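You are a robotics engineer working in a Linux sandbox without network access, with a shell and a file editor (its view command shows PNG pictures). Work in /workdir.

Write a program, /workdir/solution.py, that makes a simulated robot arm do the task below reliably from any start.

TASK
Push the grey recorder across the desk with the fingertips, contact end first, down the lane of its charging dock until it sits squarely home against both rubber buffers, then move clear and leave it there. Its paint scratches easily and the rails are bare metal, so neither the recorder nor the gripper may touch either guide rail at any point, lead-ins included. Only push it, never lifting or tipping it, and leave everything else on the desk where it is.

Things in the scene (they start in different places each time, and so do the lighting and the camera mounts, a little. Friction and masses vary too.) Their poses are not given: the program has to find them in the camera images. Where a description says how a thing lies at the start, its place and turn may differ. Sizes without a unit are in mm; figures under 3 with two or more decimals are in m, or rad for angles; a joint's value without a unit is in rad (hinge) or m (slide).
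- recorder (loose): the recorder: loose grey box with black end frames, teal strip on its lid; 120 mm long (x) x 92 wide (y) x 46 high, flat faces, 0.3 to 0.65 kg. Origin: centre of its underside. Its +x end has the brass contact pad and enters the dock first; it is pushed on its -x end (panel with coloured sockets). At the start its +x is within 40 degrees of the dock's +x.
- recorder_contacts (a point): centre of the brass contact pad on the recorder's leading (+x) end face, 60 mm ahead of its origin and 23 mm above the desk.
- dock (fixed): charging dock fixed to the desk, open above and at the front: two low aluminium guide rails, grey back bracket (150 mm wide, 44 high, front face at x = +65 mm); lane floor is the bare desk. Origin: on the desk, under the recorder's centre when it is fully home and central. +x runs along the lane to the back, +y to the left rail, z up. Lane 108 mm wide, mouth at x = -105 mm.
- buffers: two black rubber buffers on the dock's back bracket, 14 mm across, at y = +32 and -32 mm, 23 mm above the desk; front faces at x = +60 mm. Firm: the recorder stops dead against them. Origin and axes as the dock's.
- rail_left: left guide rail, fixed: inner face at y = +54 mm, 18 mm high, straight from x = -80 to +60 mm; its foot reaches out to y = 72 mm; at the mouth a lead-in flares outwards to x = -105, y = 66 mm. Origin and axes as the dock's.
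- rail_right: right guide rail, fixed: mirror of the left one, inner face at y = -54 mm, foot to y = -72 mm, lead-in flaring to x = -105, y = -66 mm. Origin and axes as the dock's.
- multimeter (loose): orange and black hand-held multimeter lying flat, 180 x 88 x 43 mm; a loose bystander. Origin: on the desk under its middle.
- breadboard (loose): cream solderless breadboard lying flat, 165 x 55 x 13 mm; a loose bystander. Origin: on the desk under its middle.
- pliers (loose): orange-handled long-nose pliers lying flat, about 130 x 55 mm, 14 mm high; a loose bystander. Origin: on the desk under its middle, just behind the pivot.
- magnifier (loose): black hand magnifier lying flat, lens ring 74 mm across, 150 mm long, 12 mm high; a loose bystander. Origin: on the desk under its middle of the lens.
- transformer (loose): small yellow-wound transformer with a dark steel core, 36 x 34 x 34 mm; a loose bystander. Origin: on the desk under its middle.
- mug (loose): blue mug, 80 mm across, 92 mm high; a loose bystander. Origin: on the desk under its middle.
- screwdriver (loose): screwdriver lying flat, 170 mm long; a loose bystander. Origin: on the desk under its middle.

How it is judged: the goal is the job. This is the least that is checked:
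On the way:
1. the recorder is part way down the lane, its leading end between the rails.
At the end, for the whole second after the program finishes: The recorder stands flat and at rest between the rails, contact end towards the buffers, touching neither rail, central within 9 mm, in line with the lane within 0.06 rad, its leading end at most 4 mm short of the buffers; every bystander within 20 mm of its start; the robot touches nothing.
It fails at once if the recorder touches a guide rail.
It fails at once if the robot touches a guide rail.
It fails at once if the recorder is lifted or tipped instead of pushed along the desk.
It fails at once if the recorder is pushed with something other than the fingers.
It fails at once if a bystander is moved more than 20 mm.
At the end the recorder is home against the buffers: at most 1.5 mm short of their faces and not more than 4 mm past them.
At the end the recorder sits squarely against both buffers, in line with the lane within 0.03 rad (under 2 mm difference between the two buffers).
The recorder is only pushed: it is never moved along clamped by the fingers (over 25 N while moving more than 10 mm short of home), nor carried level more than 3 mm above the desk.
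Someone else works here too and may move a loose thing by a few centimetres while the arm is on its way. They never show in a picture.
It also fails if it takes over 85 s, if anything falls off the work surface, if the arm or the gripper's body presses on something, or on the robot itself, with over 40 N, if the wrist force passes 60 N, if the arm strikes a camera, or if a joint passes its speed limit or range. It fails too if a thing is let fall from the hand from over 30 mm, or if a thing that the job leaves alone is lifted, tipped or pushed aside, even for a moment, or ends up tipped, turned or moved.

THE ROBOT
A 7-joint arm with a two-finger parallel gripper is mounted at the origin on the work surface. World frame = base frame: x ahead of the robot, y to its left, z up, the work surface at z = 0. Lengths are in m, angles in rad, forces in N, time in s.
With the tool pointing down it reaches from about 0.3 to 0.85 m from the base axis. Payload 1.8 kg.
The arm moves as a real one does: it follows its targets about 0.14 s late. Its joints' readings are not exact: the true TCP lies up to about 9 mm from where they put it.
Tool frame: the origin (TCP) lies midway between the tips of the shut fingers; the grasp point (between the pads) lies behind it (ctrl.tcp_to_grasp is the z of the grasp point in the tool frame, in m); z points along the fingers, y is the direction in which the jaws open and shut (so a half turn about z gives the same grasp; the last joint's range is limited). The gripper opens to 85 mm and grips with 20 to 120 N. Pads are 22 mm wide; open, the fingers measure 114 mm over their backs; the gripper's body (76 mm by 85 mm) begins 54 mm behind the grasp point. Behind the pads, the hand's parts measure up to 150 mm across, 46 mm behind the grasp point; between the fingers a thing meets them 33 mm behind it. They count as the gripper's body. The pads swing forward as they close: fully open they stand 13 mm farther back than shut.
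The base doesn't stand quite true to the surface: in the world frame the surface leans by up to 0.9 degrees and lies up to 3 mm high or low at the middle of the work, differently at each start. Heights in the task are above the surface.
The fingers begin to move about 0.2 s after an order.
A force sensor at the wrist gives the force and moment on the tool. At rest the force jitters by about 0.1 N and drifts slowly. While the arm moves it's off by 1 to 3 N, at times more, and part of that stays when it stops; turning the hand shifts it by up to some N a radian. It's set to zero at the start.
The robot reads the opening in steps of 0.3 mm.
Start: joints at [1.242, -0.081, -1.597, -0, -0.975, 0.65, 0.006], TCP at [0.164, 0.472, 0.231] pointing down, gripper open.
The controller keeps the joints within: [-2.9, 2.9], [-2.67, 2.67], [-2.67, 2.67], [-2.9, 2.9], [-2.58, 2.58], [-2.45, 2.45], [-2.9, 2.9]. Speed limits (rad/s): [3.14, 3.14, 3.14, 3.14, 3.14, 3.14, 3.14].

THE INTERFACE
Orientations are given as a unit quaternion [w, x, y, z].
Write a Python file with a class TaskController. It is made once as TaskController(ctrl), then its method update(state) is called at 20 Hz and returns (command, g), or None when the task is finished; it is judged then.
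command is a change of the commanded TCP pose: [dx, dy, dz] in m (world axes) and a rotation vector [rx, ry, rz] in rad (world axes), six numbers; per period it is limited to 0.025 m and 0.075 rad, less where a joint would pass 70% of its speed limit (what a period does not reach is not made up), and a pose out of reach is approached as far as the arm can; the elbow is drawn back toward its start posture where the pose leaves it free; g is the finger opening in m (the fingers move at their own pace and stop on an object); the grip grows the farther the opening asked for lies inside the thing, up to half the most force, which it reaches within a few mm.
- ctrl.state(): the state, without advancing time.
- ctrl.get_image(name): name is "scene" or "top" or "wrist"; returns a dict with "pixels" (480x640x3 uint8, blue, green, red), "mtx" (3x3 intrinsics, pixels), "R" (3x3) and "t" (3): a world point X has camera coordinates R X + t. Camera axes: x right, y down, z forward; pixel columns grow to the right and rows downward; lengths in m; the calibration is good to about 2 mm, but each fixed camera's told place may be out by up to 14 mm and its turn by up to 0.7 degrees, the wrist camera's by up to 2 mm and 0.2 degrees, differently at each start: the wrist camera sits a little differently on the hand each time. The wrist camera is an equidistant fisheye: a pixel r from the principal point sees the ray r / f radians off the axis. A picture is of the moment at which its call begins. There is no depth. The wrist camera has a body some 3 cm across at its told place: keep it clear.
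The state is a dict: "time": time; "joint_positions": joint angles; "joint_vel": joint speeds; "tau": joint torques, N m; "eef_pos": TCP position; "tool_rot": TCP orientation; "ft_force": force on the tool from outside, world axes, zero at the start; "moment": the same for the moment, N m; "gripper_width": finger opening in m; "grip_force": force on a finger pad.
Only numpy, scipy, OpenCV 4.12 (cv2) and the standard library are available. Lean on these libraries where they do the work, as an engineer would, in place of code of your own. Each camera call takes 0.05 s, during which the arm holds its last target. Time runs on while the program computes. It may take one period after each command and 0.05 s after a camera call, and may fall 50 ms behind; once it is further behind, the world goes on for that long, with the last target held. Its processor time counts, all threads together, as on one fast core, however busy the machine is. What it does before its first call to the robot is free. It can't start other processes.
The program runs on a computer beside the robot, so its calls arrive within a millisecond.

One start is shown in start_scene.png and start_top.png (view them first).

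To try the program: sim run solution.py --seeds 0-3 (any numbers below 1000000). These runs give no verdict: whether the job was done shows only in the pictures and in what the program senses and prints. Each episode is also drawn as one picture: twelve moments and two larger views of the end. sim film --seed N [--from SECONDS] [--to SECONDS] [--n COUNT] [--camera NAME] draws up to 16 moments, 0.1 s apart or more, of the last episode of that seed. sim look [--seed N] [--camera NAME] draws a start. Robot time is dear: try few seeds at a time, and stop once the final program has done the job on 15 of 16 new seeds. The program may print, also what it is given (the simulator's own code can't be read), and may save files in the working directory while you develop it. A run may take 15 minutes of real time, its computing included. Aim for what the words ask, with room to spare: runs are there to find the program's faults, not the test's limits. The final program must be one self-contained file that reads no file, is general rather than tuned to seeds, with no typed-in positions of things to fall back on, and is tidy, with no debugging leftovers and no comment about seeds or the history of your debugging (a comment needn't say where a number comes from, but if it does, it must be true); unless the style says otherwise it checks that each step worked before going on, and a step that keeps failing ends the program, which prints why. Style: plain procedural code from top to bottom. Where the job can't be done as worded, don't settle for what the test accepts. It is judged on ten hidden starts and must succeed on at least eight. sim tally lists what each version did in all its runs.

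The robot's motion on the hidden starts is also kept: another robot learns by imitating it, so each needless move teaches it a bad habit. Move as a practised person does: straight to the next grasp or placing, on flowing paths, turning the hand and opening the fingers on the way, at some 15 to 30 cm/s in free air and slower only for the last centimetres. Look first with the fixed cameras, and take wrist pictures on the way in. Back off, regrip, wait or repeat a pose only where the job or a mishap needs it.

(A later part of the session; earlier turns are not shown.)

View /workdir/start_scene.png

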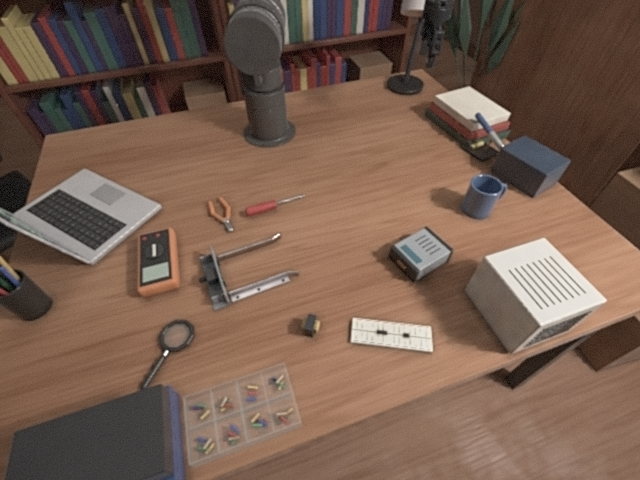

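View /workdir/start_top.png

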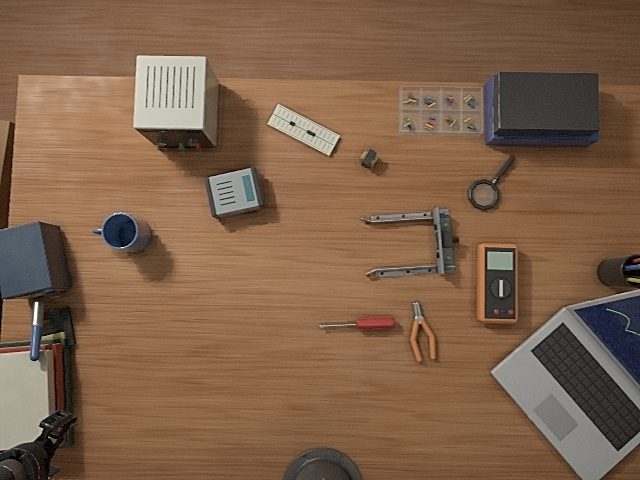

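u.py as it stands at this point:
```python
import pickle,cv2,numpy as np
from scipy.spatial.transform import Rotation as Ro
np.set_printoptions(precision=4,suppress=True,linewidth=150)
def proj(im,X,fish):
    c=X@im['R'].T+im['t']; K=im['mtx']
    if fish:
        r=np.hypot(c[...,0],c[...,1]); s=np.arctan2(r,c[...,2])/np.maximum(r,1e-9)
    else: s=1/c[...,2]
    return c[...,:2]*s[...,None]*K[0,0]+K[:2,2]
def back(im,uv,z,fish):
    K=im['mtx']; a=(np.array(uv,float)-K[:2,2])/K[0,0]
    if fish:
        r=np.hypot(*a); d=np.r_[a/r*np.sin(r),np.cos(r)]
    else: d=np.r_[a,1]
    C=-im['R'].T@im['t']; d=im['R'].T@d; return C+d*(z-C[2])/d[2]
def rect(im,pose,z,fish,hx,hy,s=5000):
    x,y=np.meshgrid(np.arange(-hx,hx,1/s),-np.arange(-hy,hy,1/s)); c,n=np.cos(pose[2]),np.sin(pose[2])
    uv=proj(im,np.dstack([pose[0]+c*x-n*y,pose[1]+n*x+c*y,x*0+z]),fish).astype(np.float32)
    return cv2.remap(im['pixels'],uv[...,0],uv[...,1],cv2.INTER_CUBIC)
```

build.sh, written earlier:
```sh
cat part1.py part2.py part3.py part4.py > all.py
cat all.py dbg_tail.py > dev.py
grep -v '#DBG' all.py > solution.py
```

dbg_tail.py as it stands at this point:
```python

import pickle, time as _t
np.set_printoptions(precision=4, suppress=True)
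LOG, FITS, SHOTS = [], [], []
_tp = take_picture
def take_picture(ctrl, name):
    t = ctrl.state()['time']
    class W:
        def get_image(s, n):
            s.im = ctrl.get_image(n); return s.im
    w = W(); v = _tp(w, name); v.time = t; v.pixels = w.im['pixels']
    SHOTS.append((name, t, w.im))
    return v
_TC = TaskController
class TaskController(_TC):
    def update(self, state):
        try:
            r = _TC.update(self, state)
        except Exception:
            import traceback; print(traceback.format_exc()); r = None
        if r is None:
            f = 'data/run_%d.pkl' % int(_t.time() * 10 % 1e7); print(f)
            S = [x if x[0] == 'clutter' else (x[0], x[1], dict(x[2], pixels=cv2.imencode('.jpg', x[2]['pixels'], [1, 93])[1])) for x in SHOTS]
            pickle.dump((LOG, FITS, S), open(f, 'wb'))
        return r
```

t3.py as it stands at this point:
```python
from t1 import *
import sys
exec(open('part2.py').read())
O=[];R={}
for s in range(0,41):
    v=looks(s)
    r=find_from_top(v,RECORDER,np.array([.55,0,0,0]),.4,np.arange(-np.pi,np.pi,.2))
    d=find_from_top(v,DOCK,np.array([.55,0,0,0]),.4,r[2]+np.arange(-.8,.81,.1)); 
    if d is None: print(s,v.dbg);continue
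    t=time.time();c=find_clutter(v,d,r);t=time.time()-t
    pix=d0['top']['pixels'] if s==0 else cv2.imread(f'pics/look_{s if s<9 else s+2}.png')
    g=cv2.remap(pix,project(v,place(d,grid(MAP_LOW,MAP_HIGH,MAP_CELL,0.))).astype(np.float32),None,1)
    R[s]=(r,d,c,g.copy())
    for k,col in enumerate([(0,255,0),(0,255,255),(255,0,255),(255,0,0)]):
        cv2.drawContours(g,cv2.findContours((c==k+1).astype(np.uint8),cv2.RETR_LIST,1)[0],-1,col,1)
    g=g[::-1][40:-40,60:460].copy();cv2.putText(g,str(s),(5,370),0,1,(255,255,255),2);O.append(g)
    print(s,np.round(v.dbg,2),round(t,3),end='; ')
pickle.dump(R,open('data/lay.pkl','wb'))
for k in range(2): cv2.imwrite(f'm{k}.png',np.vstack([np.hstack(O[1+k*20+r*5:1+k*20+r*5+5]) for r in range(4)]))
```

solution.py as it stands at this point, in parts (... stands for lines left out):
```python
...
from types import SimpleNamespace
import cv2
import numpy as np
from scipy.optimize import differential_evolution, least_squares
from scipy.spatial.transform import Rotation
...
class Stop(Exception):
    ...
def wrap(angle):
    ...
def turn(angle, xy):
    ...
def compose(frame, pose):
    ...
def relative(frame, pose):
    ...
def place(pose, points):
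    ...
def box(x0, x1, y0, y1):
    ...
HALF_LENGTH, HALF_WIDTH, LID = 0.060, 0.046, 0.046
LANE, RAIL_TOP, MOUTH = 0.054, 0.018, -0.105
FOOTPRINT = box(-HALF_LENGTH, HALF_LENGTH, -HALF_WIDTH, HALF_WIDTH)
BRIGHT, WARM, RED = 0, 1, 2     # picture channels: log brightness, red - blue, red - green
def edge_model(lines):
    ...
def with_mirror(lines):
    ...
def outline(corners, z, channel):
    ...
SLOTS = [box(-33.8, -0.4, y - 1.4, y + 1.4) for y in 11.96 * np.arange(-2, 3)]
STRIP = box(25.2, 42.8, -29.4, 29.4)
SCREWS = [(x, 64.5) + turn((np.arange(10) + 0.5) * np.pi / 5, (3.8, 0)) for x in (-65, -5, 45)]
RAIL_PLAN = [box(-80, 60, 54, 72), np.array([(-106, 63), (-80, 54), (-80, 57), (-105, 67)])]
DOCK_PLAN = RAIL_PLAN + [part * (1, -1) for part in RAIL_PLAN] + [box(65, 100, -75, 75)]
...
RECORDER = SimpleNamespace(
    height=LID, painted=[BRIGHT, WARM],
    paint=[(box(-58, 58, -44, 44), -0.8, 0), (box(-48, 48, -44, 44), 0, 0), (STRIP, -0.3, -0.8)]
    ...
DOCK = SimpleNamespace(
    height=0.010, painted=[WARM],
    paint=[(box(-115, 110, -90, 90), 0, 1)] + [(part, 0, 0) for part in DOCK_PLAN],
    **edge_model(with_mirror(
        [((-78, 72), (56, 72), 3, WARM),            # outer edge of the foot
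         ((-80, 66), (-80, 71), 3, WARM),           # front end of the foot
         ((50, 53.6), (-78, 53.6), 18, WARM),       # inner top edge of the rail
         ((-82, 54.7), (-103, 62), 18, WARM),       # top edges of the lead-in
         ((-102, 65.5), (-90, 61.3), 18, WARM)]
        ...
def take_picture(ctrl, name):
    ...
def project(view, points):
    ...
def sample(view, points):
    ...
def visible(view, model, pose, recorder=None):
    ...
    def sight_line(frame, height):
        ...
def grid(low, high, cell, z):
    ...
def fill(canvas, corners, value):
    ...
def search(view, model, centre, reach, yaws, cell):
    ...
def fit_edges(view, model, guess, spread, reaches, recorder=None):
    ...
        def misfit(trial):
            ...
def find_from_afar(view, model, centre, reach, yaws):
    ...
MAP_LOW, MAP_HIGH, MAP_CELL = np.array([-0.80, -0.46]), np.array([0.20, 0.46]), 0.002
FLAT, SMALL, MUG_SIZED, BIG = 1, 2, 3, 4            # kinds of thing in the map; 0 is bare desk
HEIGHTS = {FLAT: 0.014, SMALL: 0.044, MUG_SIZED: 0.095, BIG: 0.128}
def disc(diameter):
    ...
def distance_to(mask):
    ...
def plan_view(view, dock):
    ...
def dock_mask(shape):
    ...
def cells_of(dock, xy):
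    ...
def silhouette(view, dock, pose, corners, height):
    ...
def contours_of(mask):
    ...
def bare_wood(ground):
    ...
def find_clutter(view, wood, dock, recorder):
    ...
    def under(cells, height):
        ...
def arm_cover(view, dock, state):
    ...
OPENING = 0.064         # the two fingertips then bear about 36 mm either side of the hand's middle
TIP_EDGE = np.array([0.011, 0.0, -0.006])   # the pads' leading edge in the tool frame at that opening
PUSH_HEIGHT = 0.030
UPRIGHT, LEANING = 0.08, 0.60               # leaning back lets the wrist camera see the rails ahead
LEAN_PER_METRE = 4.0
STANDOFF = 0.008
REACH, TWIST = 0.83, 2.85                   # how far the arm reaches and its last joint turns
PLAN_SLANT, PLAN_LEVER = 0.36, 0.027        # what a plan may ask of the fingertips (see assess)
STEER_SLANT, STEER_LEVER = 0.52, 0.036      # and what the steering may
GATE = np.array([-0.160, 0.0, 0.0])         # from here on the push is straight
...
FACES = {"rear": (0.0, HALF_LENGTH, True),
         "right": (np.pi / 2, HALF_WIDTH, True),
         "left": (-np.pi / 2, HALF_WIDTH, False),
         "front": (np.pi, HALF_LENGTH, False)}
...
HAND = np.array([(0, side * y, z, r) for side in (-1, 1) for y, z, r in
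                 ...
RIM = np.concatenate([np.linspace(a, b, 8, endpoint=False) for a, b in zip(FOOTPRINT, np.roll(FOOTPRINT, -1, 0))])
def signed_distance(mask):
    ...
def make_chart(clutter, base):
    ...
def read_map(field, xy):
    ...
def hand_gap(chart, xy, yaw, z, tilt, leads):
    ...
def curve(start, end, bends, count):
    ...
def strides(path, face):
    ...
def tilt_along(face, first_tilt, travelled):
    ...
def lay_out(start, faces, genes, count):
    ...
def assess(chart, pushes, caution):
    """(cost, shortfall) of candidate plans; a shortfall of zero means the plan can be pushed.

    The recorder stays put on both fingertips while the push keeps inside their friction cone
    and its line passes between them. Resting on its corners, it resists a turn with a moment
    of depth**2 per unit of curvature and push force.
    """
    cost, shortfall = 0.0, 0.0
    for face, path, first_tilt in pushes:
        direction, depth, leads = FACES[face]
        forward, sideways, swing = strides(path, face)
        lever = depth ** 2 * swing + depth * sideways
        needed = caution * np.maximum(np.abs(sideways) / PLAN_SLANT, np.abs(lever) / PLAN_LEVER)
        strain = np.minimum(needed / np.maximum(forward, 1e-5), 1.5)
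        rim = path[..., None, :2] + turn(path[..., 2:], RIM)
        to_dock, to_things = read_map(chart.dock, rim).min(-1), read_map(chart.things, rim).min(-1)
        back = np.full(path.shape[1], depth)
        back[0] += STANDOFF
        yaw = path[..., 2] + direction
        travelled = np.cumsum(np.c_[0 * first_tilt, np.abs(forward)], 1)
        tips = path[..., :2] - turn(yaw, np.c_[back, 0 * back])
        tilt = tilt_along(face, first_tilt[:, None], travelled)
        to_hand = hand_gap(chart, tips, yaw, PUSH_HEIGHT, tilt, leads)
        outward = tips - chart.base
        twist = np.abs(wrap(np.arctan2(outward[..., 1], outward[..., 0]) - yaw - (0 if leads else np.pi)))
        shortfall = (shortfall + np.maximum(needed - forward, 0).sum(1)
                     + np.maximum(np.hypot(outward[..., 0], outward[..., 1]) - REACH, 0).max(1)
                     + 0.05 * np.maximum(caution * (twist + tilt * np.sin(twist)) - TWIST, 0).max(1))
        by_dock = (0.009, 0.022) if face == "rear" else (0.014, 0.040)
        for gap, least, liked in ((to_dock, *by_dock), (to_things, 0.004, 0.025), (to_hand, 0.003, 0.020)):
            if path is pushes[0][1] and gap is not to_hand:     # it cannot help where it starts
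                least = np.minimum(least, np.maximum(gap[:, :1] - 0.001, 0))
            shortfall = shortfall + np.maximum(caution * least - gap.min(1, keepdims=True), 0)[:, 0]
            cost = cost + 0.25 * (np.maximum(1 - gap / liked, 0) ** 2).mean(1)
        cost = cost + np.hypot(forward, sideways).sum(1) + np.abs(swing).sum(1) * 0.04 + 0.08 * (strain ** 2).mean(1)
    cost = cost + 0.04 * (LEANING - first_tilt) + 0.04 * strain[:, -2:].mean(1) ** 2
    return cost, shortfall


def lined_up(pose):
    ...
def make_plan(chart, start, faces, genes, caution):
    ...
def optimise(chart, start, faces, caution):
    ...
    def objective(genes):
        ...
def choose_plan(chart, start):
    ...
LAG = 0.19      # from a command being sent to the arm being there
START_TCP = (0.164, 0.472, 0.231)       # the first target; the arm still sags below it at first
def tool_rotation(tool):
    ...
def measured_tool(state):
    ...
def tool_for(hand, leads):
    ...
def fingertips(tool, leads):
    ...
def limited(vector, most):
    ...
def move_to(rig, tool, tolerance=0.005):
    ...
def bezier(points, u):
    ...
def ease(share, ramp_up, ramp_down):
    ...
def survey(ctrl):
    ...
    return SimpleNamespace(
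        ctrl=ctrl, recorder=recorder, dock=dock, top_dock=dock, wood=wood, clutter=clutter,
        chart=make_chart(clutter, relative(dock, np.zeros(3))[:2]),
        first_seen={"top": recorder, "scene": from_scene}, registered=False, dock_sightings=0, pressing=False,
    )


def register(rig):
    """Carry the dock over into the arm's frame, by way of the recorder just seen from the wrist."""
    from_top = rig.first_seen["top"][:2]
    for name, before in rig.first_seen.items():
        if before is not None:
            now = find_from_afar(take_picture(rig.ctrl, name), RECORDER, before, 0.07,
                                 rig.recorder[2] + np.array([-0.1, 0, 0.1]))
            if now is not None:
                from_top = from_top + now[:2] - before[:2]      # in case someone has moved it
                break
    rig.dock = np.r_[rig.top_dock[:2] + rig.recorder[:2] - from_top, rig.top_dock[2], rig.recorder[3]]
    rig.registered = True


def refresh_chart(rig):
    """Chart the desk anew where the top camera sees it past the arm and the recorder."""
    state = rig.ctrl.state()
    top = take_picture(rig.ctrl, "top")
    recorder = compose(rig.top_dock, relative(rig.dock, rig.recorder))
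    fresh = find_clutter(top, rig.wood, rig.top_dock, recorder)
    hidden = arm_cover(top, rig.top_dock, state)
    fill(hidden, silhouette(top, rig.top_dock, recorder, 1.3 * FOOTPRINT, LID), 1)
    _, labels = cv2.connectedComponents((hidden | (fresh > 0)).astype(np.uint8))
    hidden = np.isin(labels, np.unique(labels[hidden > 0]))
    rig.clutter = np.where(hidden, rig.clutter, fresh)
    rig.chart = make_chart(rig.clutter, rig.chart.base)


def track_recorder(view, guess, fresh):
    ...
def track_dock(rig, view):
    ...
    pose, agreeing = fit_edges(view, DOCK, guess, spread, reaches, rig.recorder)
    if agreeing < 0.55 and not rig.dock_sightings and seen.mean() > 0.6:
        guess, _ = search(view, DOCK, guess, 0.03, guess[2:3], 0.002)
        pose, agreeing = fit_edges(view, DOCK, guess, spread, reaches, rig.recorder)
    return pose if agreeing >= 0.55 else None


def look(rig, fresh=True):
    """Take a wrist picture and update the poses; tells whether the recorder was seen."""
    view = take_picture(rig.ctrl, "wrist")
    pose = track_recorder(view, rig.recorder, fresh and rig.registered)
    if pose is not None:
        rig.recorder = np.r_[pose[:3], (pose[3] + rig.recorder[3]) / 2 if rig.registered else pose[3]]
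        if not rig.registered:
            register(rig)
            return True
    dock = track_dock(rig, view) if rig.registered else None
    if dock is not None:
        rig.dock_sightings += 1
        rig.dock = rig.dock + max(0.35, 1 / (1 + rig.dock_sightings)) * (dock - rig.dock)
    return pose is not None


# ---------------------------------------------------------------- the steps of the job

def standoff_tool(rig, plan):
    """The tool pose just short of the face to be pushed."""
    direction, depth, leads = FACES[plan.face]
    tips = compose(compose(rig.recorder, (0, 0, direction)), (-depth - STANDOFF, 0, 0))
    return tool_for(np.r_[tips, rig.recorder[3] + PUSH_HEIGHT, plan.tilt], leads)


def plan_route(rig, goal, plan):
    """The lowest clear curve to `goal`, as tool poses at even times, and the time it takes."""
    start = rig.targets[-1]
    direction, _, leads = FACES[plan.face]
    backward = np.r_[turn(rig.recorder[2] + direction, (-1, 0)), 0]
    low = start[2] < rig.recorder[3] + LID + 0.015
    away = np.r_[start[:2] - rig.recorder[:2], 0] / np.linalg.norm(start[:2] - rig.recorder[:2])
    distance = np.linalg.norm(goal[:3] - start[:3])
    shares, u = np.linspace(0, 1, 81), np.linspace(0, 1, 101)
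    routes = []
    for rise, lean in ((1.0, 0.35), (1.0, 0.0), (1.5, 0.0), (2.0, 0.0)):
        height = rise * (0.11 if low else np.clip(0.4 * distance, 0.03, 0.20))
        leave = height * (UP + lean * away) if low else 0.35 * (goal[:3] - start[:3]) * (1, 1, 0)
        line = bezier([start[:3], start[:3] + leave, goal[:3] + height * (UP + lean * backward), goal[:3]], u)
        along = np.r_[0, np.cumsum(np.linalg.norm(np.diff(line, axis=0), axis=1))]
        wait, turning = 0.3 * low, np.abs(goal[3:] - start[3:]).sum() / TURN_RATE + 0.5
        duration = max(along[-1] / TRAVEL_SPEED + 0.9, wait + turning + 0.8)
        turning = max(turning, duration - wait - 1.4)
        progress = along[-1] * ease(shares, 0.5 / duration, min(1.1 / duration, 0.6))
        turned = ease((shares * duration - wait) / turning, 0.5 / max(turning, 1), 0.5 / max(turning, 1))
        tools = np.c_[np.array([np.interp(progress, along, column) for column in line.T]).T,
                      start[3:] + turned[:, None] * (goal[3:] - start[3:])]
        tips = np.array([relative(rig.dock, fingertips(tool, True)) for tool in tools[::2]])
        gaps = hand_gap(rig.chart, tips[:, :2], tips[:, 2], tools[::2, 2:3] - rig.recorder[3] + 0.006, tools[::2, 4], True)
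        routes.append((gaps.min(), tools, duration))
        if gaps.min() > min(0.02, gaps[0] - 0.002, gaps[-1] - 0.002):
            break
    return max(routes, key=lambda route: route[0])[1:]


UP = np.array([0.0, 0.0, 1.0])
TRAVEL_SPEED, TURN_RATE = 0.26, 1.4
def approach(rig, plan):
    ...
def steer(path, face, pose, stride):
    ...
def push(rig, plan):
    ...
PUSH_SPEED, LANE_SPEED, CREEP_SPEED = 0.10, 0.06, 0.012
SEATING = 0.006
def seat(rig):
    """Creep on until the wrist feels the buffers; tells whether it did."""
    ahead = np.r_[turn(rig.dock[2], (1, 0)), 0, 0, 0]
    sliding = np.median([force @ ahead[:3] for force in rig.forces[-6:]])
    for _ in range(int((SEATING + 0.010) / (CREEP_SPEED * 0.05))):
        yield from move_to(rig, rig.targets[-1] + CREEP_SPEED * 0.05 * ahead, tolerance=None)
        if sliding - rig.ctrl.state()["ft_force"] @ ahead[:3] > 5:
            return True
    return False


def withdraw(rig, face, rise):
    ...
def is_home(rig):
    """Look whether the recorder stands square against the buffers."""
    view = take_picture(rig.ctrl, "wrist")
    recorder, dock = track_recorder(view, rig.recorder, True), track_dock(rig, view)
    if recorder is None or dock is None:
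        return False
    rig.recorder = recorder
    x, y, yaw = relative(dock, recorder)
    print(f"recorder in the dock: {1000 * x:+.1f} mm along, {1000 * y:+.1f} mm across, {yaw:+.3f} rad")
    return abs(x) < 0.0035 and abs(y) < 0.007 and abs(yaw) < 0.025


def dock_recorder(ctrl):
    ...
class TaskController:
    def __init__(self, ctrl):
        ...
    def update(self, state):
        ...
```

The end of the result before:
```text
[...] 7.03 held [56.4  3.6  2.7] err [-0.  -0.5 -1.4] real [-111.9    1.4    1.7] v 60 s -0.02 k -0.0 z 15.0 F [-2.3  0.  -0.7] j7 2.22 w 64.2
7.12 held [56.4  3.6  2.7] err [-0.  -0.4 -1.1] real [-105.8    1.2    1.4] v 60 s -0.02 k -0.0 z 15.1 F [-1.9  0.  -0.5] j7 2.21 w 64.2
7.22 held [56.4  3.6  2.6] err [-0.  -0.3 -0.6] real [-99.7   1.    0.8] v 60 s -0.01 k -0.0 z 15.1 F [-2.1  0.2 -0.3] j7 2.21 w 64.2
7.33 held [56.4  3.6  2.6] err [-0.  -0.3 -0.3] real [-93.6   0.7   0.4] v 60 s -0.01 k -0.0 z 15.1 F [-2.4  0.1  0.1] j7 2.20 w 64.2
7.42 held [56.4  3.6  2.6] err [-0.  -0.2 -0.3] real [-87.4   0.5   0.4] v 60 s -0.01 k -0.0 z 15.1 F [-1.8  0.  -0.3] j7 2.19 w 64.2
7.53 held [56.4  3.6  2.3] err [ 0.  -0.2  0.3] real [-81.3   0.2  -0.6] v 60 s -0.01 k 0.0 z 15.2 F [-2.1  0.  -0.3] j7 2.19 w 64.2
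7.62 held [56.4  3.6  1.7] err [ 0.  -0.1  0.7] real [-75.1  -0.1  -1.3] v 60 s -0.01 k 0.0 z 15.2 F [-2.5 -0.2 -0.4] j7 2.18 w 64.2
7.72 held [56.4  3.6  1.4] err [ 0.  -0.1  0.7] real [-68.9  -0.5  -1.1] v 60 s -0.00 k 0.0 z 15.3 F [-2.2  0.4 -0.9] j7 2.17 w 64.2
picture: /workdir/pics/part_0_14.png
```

```bash
cd /workdir; python3 - <<'E'
def rep(s,a,b):
    assert a in s,a
    return s.replace(a,b)
s=open('part3.py').read()
s=rep(s,"            cost = cost + 0.25 * (np.maximum(1 - gap / liked, 0) ** 2).mean(1)\n","            cramped = np.maximum(1 - gap / liked, 0) ** 2\n            cost = cost + 0.2 * cramped.mean(1) + 0.1 * cramped.max(1)\n")
open('part3.py','w').write(s)

s=open('part4.py').read()
a=s.index('def register');b=s.index('def refresh_chart')
s=s[:a]+'''def register(rig):
    """Carry the dock over into the arm's frame, by way of the recorder just seen from the wrist."""
    offset = rig.recorder[:2] - rig.first_seen["top"][:2]
    for name, before in rig.first_seen.items():
        if before is not None:
            now = find_from_afar(take_picture(rig.ctrl, name), RECORDER, before, 0.07,
                                 rig.recorder[2] + np.array([-0.1, 0, 0.1]))
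            if now is not None:
                print("register", name, relative(before, now), "offset", rig.recorder - now)  #DBG
                offset -= now[:2] - before[:2]      # in case someone has moved it
                break
    rig.dock = np.r_[rig.top_dock[:2] + limited(offset, 0.03), rig.top_dock[2], rig.recorder[3]]
    rig.first_dock = rig.dock.copy()  #DBG


'''+s[b:]
a=s.index('def look(');b=s.index('# ---------------------------------------------------------------- the steps')
s=s[:a]+'''def look(rig, fresh=True):
    """Take a wrist picture and update the poses; tells whether the recorder was seen."""
    view = take_picture(rig.ctrl, "wrist")
    pose = track_recorder(view, rig.recorder, fresh)
    if pose is not None:
        # The registration holds once wrist pictures before and after it show the recorder unmoved.
        rig.registered |= fresh and np.linalg.norm(pose[:2] - rig.recorder[:2]) < 0.006
        rig.recorder = np.r_[pose[:3], (pose[3] + rig.recorder[3]) / 2 if fresh else pose[3]]
        if not rig.registered:
            register(rig)
    dock = track_dock(rig, view) if rig.registered else None
    if dock is not None:
        rig.dock_sightings += 1
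        rig.dock = rig.dock + max(0.35, 1 / (1 + rig.dock_sightings)) * (dock - rig.dock)
    return pose is not None


'''+s[b:]
a=s.index('def plan_route');b=s.index('def steer')
s=s[:a]+'''def route_gaps(rig, tools):
    """The hand's distance from anything charted, at each of the tool poses."""
    tips = np.array([relative(rig.dock, fingertips(tool, True)) for tool in tools])
    lift = TIP_EDGE[0] * np.sin(tools[:, 4]) - TIP_EDGE[2] * np.cos(tools[:, 4])
    return hand_gap(rig.chart, tips[:, :2], tips[:, 2], (tools[:, 2] + lift - rig.recorder[3])[:, None], tools[:, 4], True)


def plan_route(rig, goal, face):
    """The lowest clear curve to `goal`: (least gap, tool poses at even times, duration)."""
    start = rig.targets[-1]
    backward = np.r_[turn(rig.recorder[2] + FACES[face][0], (-1, 0)), 0]
    low = start[2] < rig.recorder[3] + LID + 0.015
    away = np.r_[start[:2] - rig.recorder[:2], 0] / np.linalg.norm(start[:2] - rig.recorder[:2])
    distance = np.linalg.norm(goal[:3] - start[:3])
    shares, u = np.linspace(0, 1, 81), np.linspace(0, 1, 101)
    routes = []
    for rise, lean in ((1.0, 0.35), (1.0, 0.0), (1.5, 0.0), (2.2, 0.0)):
        height = rise * (0.11 if low else np.clip(0.4 * distance, 0.05, 0.20))
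        leave = height * (UP + lean * away) if low else 0.35 * (goal[:3] - start[:3]) * (1, 1, 0)
        line = bezier([start[:3], start[:3] + leave, goal[:3] + height * (UP + lean * backward), goal[:3]], u)
        along = np.r_[0, np.cumsum(np.linalg.norm(np.diff(line, axis=0), axis=1))]

        # The hand turns once it is clear of the recorder, and has finished before it comes down.
        wait, turning = 0.35 * low, np.abs(goal[3:] - start[3:]).sum() / TURN_RATE + 0.5
        duration = max(along[-1] / TRAVEL_SPEED + 0.9, wait + turning + 0.8)
        turning = max(turning, duration - wait - 1.4)
        progress = along[-1] * ease(shares, 0.5 / duration, min(1.1 / duration, 0.6))
        turned = ease((shares * duration - wait) / turning, 0.5 / max(turning, 1), 0.5 / max(turning, 1))
        tools = np.c_[np.array([np.interp(progress, along, column) for column in line.T]).T,
                      start[3:] + turned[:, None] * (goal[3:] - start[3:])]
        gaps = route_gaps(rig, tools[::2])
        routes.append((gaps.min(), tools, duration))
        if gaps.min() > min(0.025, gaps[0] - 0.002, gaps[-1] - 0.002):
            break
    print("route", [round(float(r[0]), 3) for r in routes], round(duration, 2))  #DBG
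    return max(routes, key=lambda route: route[0])


UP = np.array([0.0, 0.0, 1.0])
TRAVEL_SPEED, TURN_RATE = 0.26, 1.4


def approach(rig, plan):
    """Fly to the face to be pushed, looking on the way in.

    Returns the plan, fitted to where the recorder really is, or None if it no longer works.
    """
    rig.phase = "approach"  #DBG
    first_goal = standoff_tool(rig, plan)
    first_gap, tools, duration = plan_route(rig, first_goal, plan.face)
    times = np.linspace(0, duration, len(tools))
    last_high = times[np.nonzero(tools[:, 2] >= min(first_goal[2] + 0.045, tools[:, 2].max()))[0][-1]]
    correction, clock, pace, period = np.zeros(5), 0.0, 1.0, 0.05
    seen_at, charted, waited = -np.inf, False, 0.0
    while clock < duration:
        now = rig.ctrl.state()["time"]
        turn_rate = np.linalg.norm(rig.targets[-1][3:] - rig.targets[-2][3:]) / period
        news = False
        if turn_rate < 0.65 and clock > max(duration - 1.7, 0.4 * duration):
            if rig.registered and seen_at > now - 0.3 and not charted and clock > last_high - 0.3:
                refresh_chart(rig)
                news = charted = True
            elif look(rig, fresh=seen_at > now - 0.5):
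                news, seen_at = True, now
        shift = standoff_tool(rig, plan) - first_goal
        lacking = shift - correction
        if news and rig.registered:
            plan = make_plan(rig.chart, relative(rig.dock, rig.recorder), plan.faces, plan.genes, 0.75)
            gap = route_gaps(rig, tools[times >= clock][::-4] + shift).min()
            startled = clock > last_high + 0.2 and np.linalg.norm(lacking[:3]) > 0.012
            if not plan.works or gap < min(0.006, first_gap - 0.004) or startled:
                print("plan broke", plan.works, gap, startled, relative(rig.dock, rig.recorder))  #DBG
                return None
        correction += np.r_[limited(0.6 * lacking[:3], 0.10 * period), limited(0.6 * lacking[3:], 0.5 * period)]

        # The fingers go down beside the recorder only once it is seen and they are lined up.
        ready = (rig.registered and seen_at > -np.inf
                 and np.linalg.norm(lacking[:3]) < 0.005 + 0.05 * max(0, last_high + 0.15 - clock))
        go = ready or clock < last_high - 0.15
        pace = np.clip(pace + (4 if go else -4) * period, 0, 1)
        waited += 0 if go else period
        if waited > 2.5:
            raise Stop("the wrist camera does not find the recorder where it should be")
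        clock += pace * period
        period = yield from move_to(rig, np.array([np.interp(clock, times, column) for column in tools.T]) + correction)
    return plan


'''+s[b:]
s=rep(s,'''        if sliding - rig.ctrl.state()["ft_force"] @ ahead[:3] > 5:
''','''        if sliding - max(rig.forces[-1] @ ahead[:3], rig.ctrl.state()["ft_force"] @ ahead[:3]) > 4:
''')
s=rep(s,'''    if recorder is None or dock is None:
        return False
''','''    if recorder is None:
        return False
''')
s=rep(s,"x, y, yaw = relative(dock, recorder)","x, y, yaw = relative(rig.dock if dock is None else dock, recorder)")
open('part4.py','w').write(s)
s=open('dbg_tail.py').read()
s=s.replace("        if r is None:\n","        if r is None:\n            take_picture(self.c, 'scene'); take_picture(self.c, 'top')\n").replace("class TaskController(_TC):\n","class TaskController(_TC):\n    def __init__(self, c):\n        self.c = c; _TC.__init__(self, c)\n")
open('dbg_tail.py','w').write(s)
E
sh build.sh; mkdir -p looks; for s in $(seq 100 199); do p=$(sim look --seed $s --camera top | awk '{print $2}'); mv $p looks/$s.png; done
cat > t9.py <<'E'
from u import *
import glob,time,collections
exec(open('solution.py').read())
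d0=pickle.load(open(glob.glob('data/p0*')[0],'rb'))
class C:
    def __init__(s,f): s.f=f
    def get_image(s,n): return dict(d0['top'],pixels=cv2.imread(s.f)) if n=='top' else d0[n]
cnt=collections.Counter();O=[]
for s in list(range(1,41))+list(range(100,200)):
    f=f'looks/{s}.png' if s>99 else f'pics/look_{s if s<9 else s+2}.png'
    t=time.time();rig=None
    try:
        rig=survey(C(f));q=relative(rig.dock,rig.recorder);p=choose_plan(rig.chart,q);r='-'.join(p.faces)
    except Stop as e: r='STOP '+str(e)[:25]
    cnt[r]+=1;t=time.time()-t
    if r.startswith('STOP') or r.count('-')>1 or t>.8:
        print(s,r,q.round(3),round(t,2))
        if rig:
            g=cv2.remap(cv2.imread(f),project(take_picture(C(f),'top'),place(rig.dock,grid(MAP_LOW,MAP_HIGH,MAP_CELL,0.))).astype(np.float32),None,1)
            for k,col in enumerate([(0,255,0),(0,255,255),(255,0,255),(255,0,0)]): cv2.drawContours(g,cv2.findContours((rig.clutter==k+1).astype(np.uint8),cv2.RETR_LIST,1)[0],-1,col,1)
            g=g[::-1][60:-60,100:460].copy();cv2.putText(g,f'{s} {r[:18]}',(5,330),0,.7,(255,255,255),2);O.append(g)
print(cnt)
O+=[O[0]*0]*(-len(O)%5);cv2.imwrite('m.png',np.vstack([np.hstack(O[i:i+5]) for i in range(0,len(O),5)]))
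E
python3 t9.py
```

View /workdir/m.png

```text
4 STOP something lies in the doc [-0.196 -0.155 -0.307] 0.21
15 STOP found no way to push the  [-0.142 -0.242  0.11 ] 3.74
16 STOP something lies in the doc [-0.305 -0.082  0.107] 0.21
103 STOP something lies in the doc [-0.292  0.091  0.102] 0.2
115 STOP something lies in the doc [-0.277  0.091 -0.254] 0.21
139 left-right-rear [-0.139 -0.145 -0.013] 2.33
142 STOP found no way to push the  [-0.353  0.211 -0.524] 2.22
165 STOP something lies in the doc [-0.279  0.13   0.14 ] 0.17
166 STOP something lies in the doc [-0.478 -0.11  -0.084] 0.17
182 STOP something lies in the doc [-0.445  0.04  -0.054] 0.21
183 STOP something lies in the doc [-0.329 -0.126 -0.127] 0.23
184 STOP found no way to push the  [-0.206  0.068 -0.281] 2.92
190 STOP something lies in the doc [-0.375  0.112  0.063] 0.2
194 STOP something lies in the doc [-0.305 -0.209 -0.244] 0.21
198 left-right-rear [-0.16  -0.137 -0.172] 2.53
Counter({'rear': 67, 'left-rear': 31, 'right-rear': 27, 'STOP something lies in the doc': 10, 'STOP found no way to push the ': 3, 'left-right-rear': 2})
```

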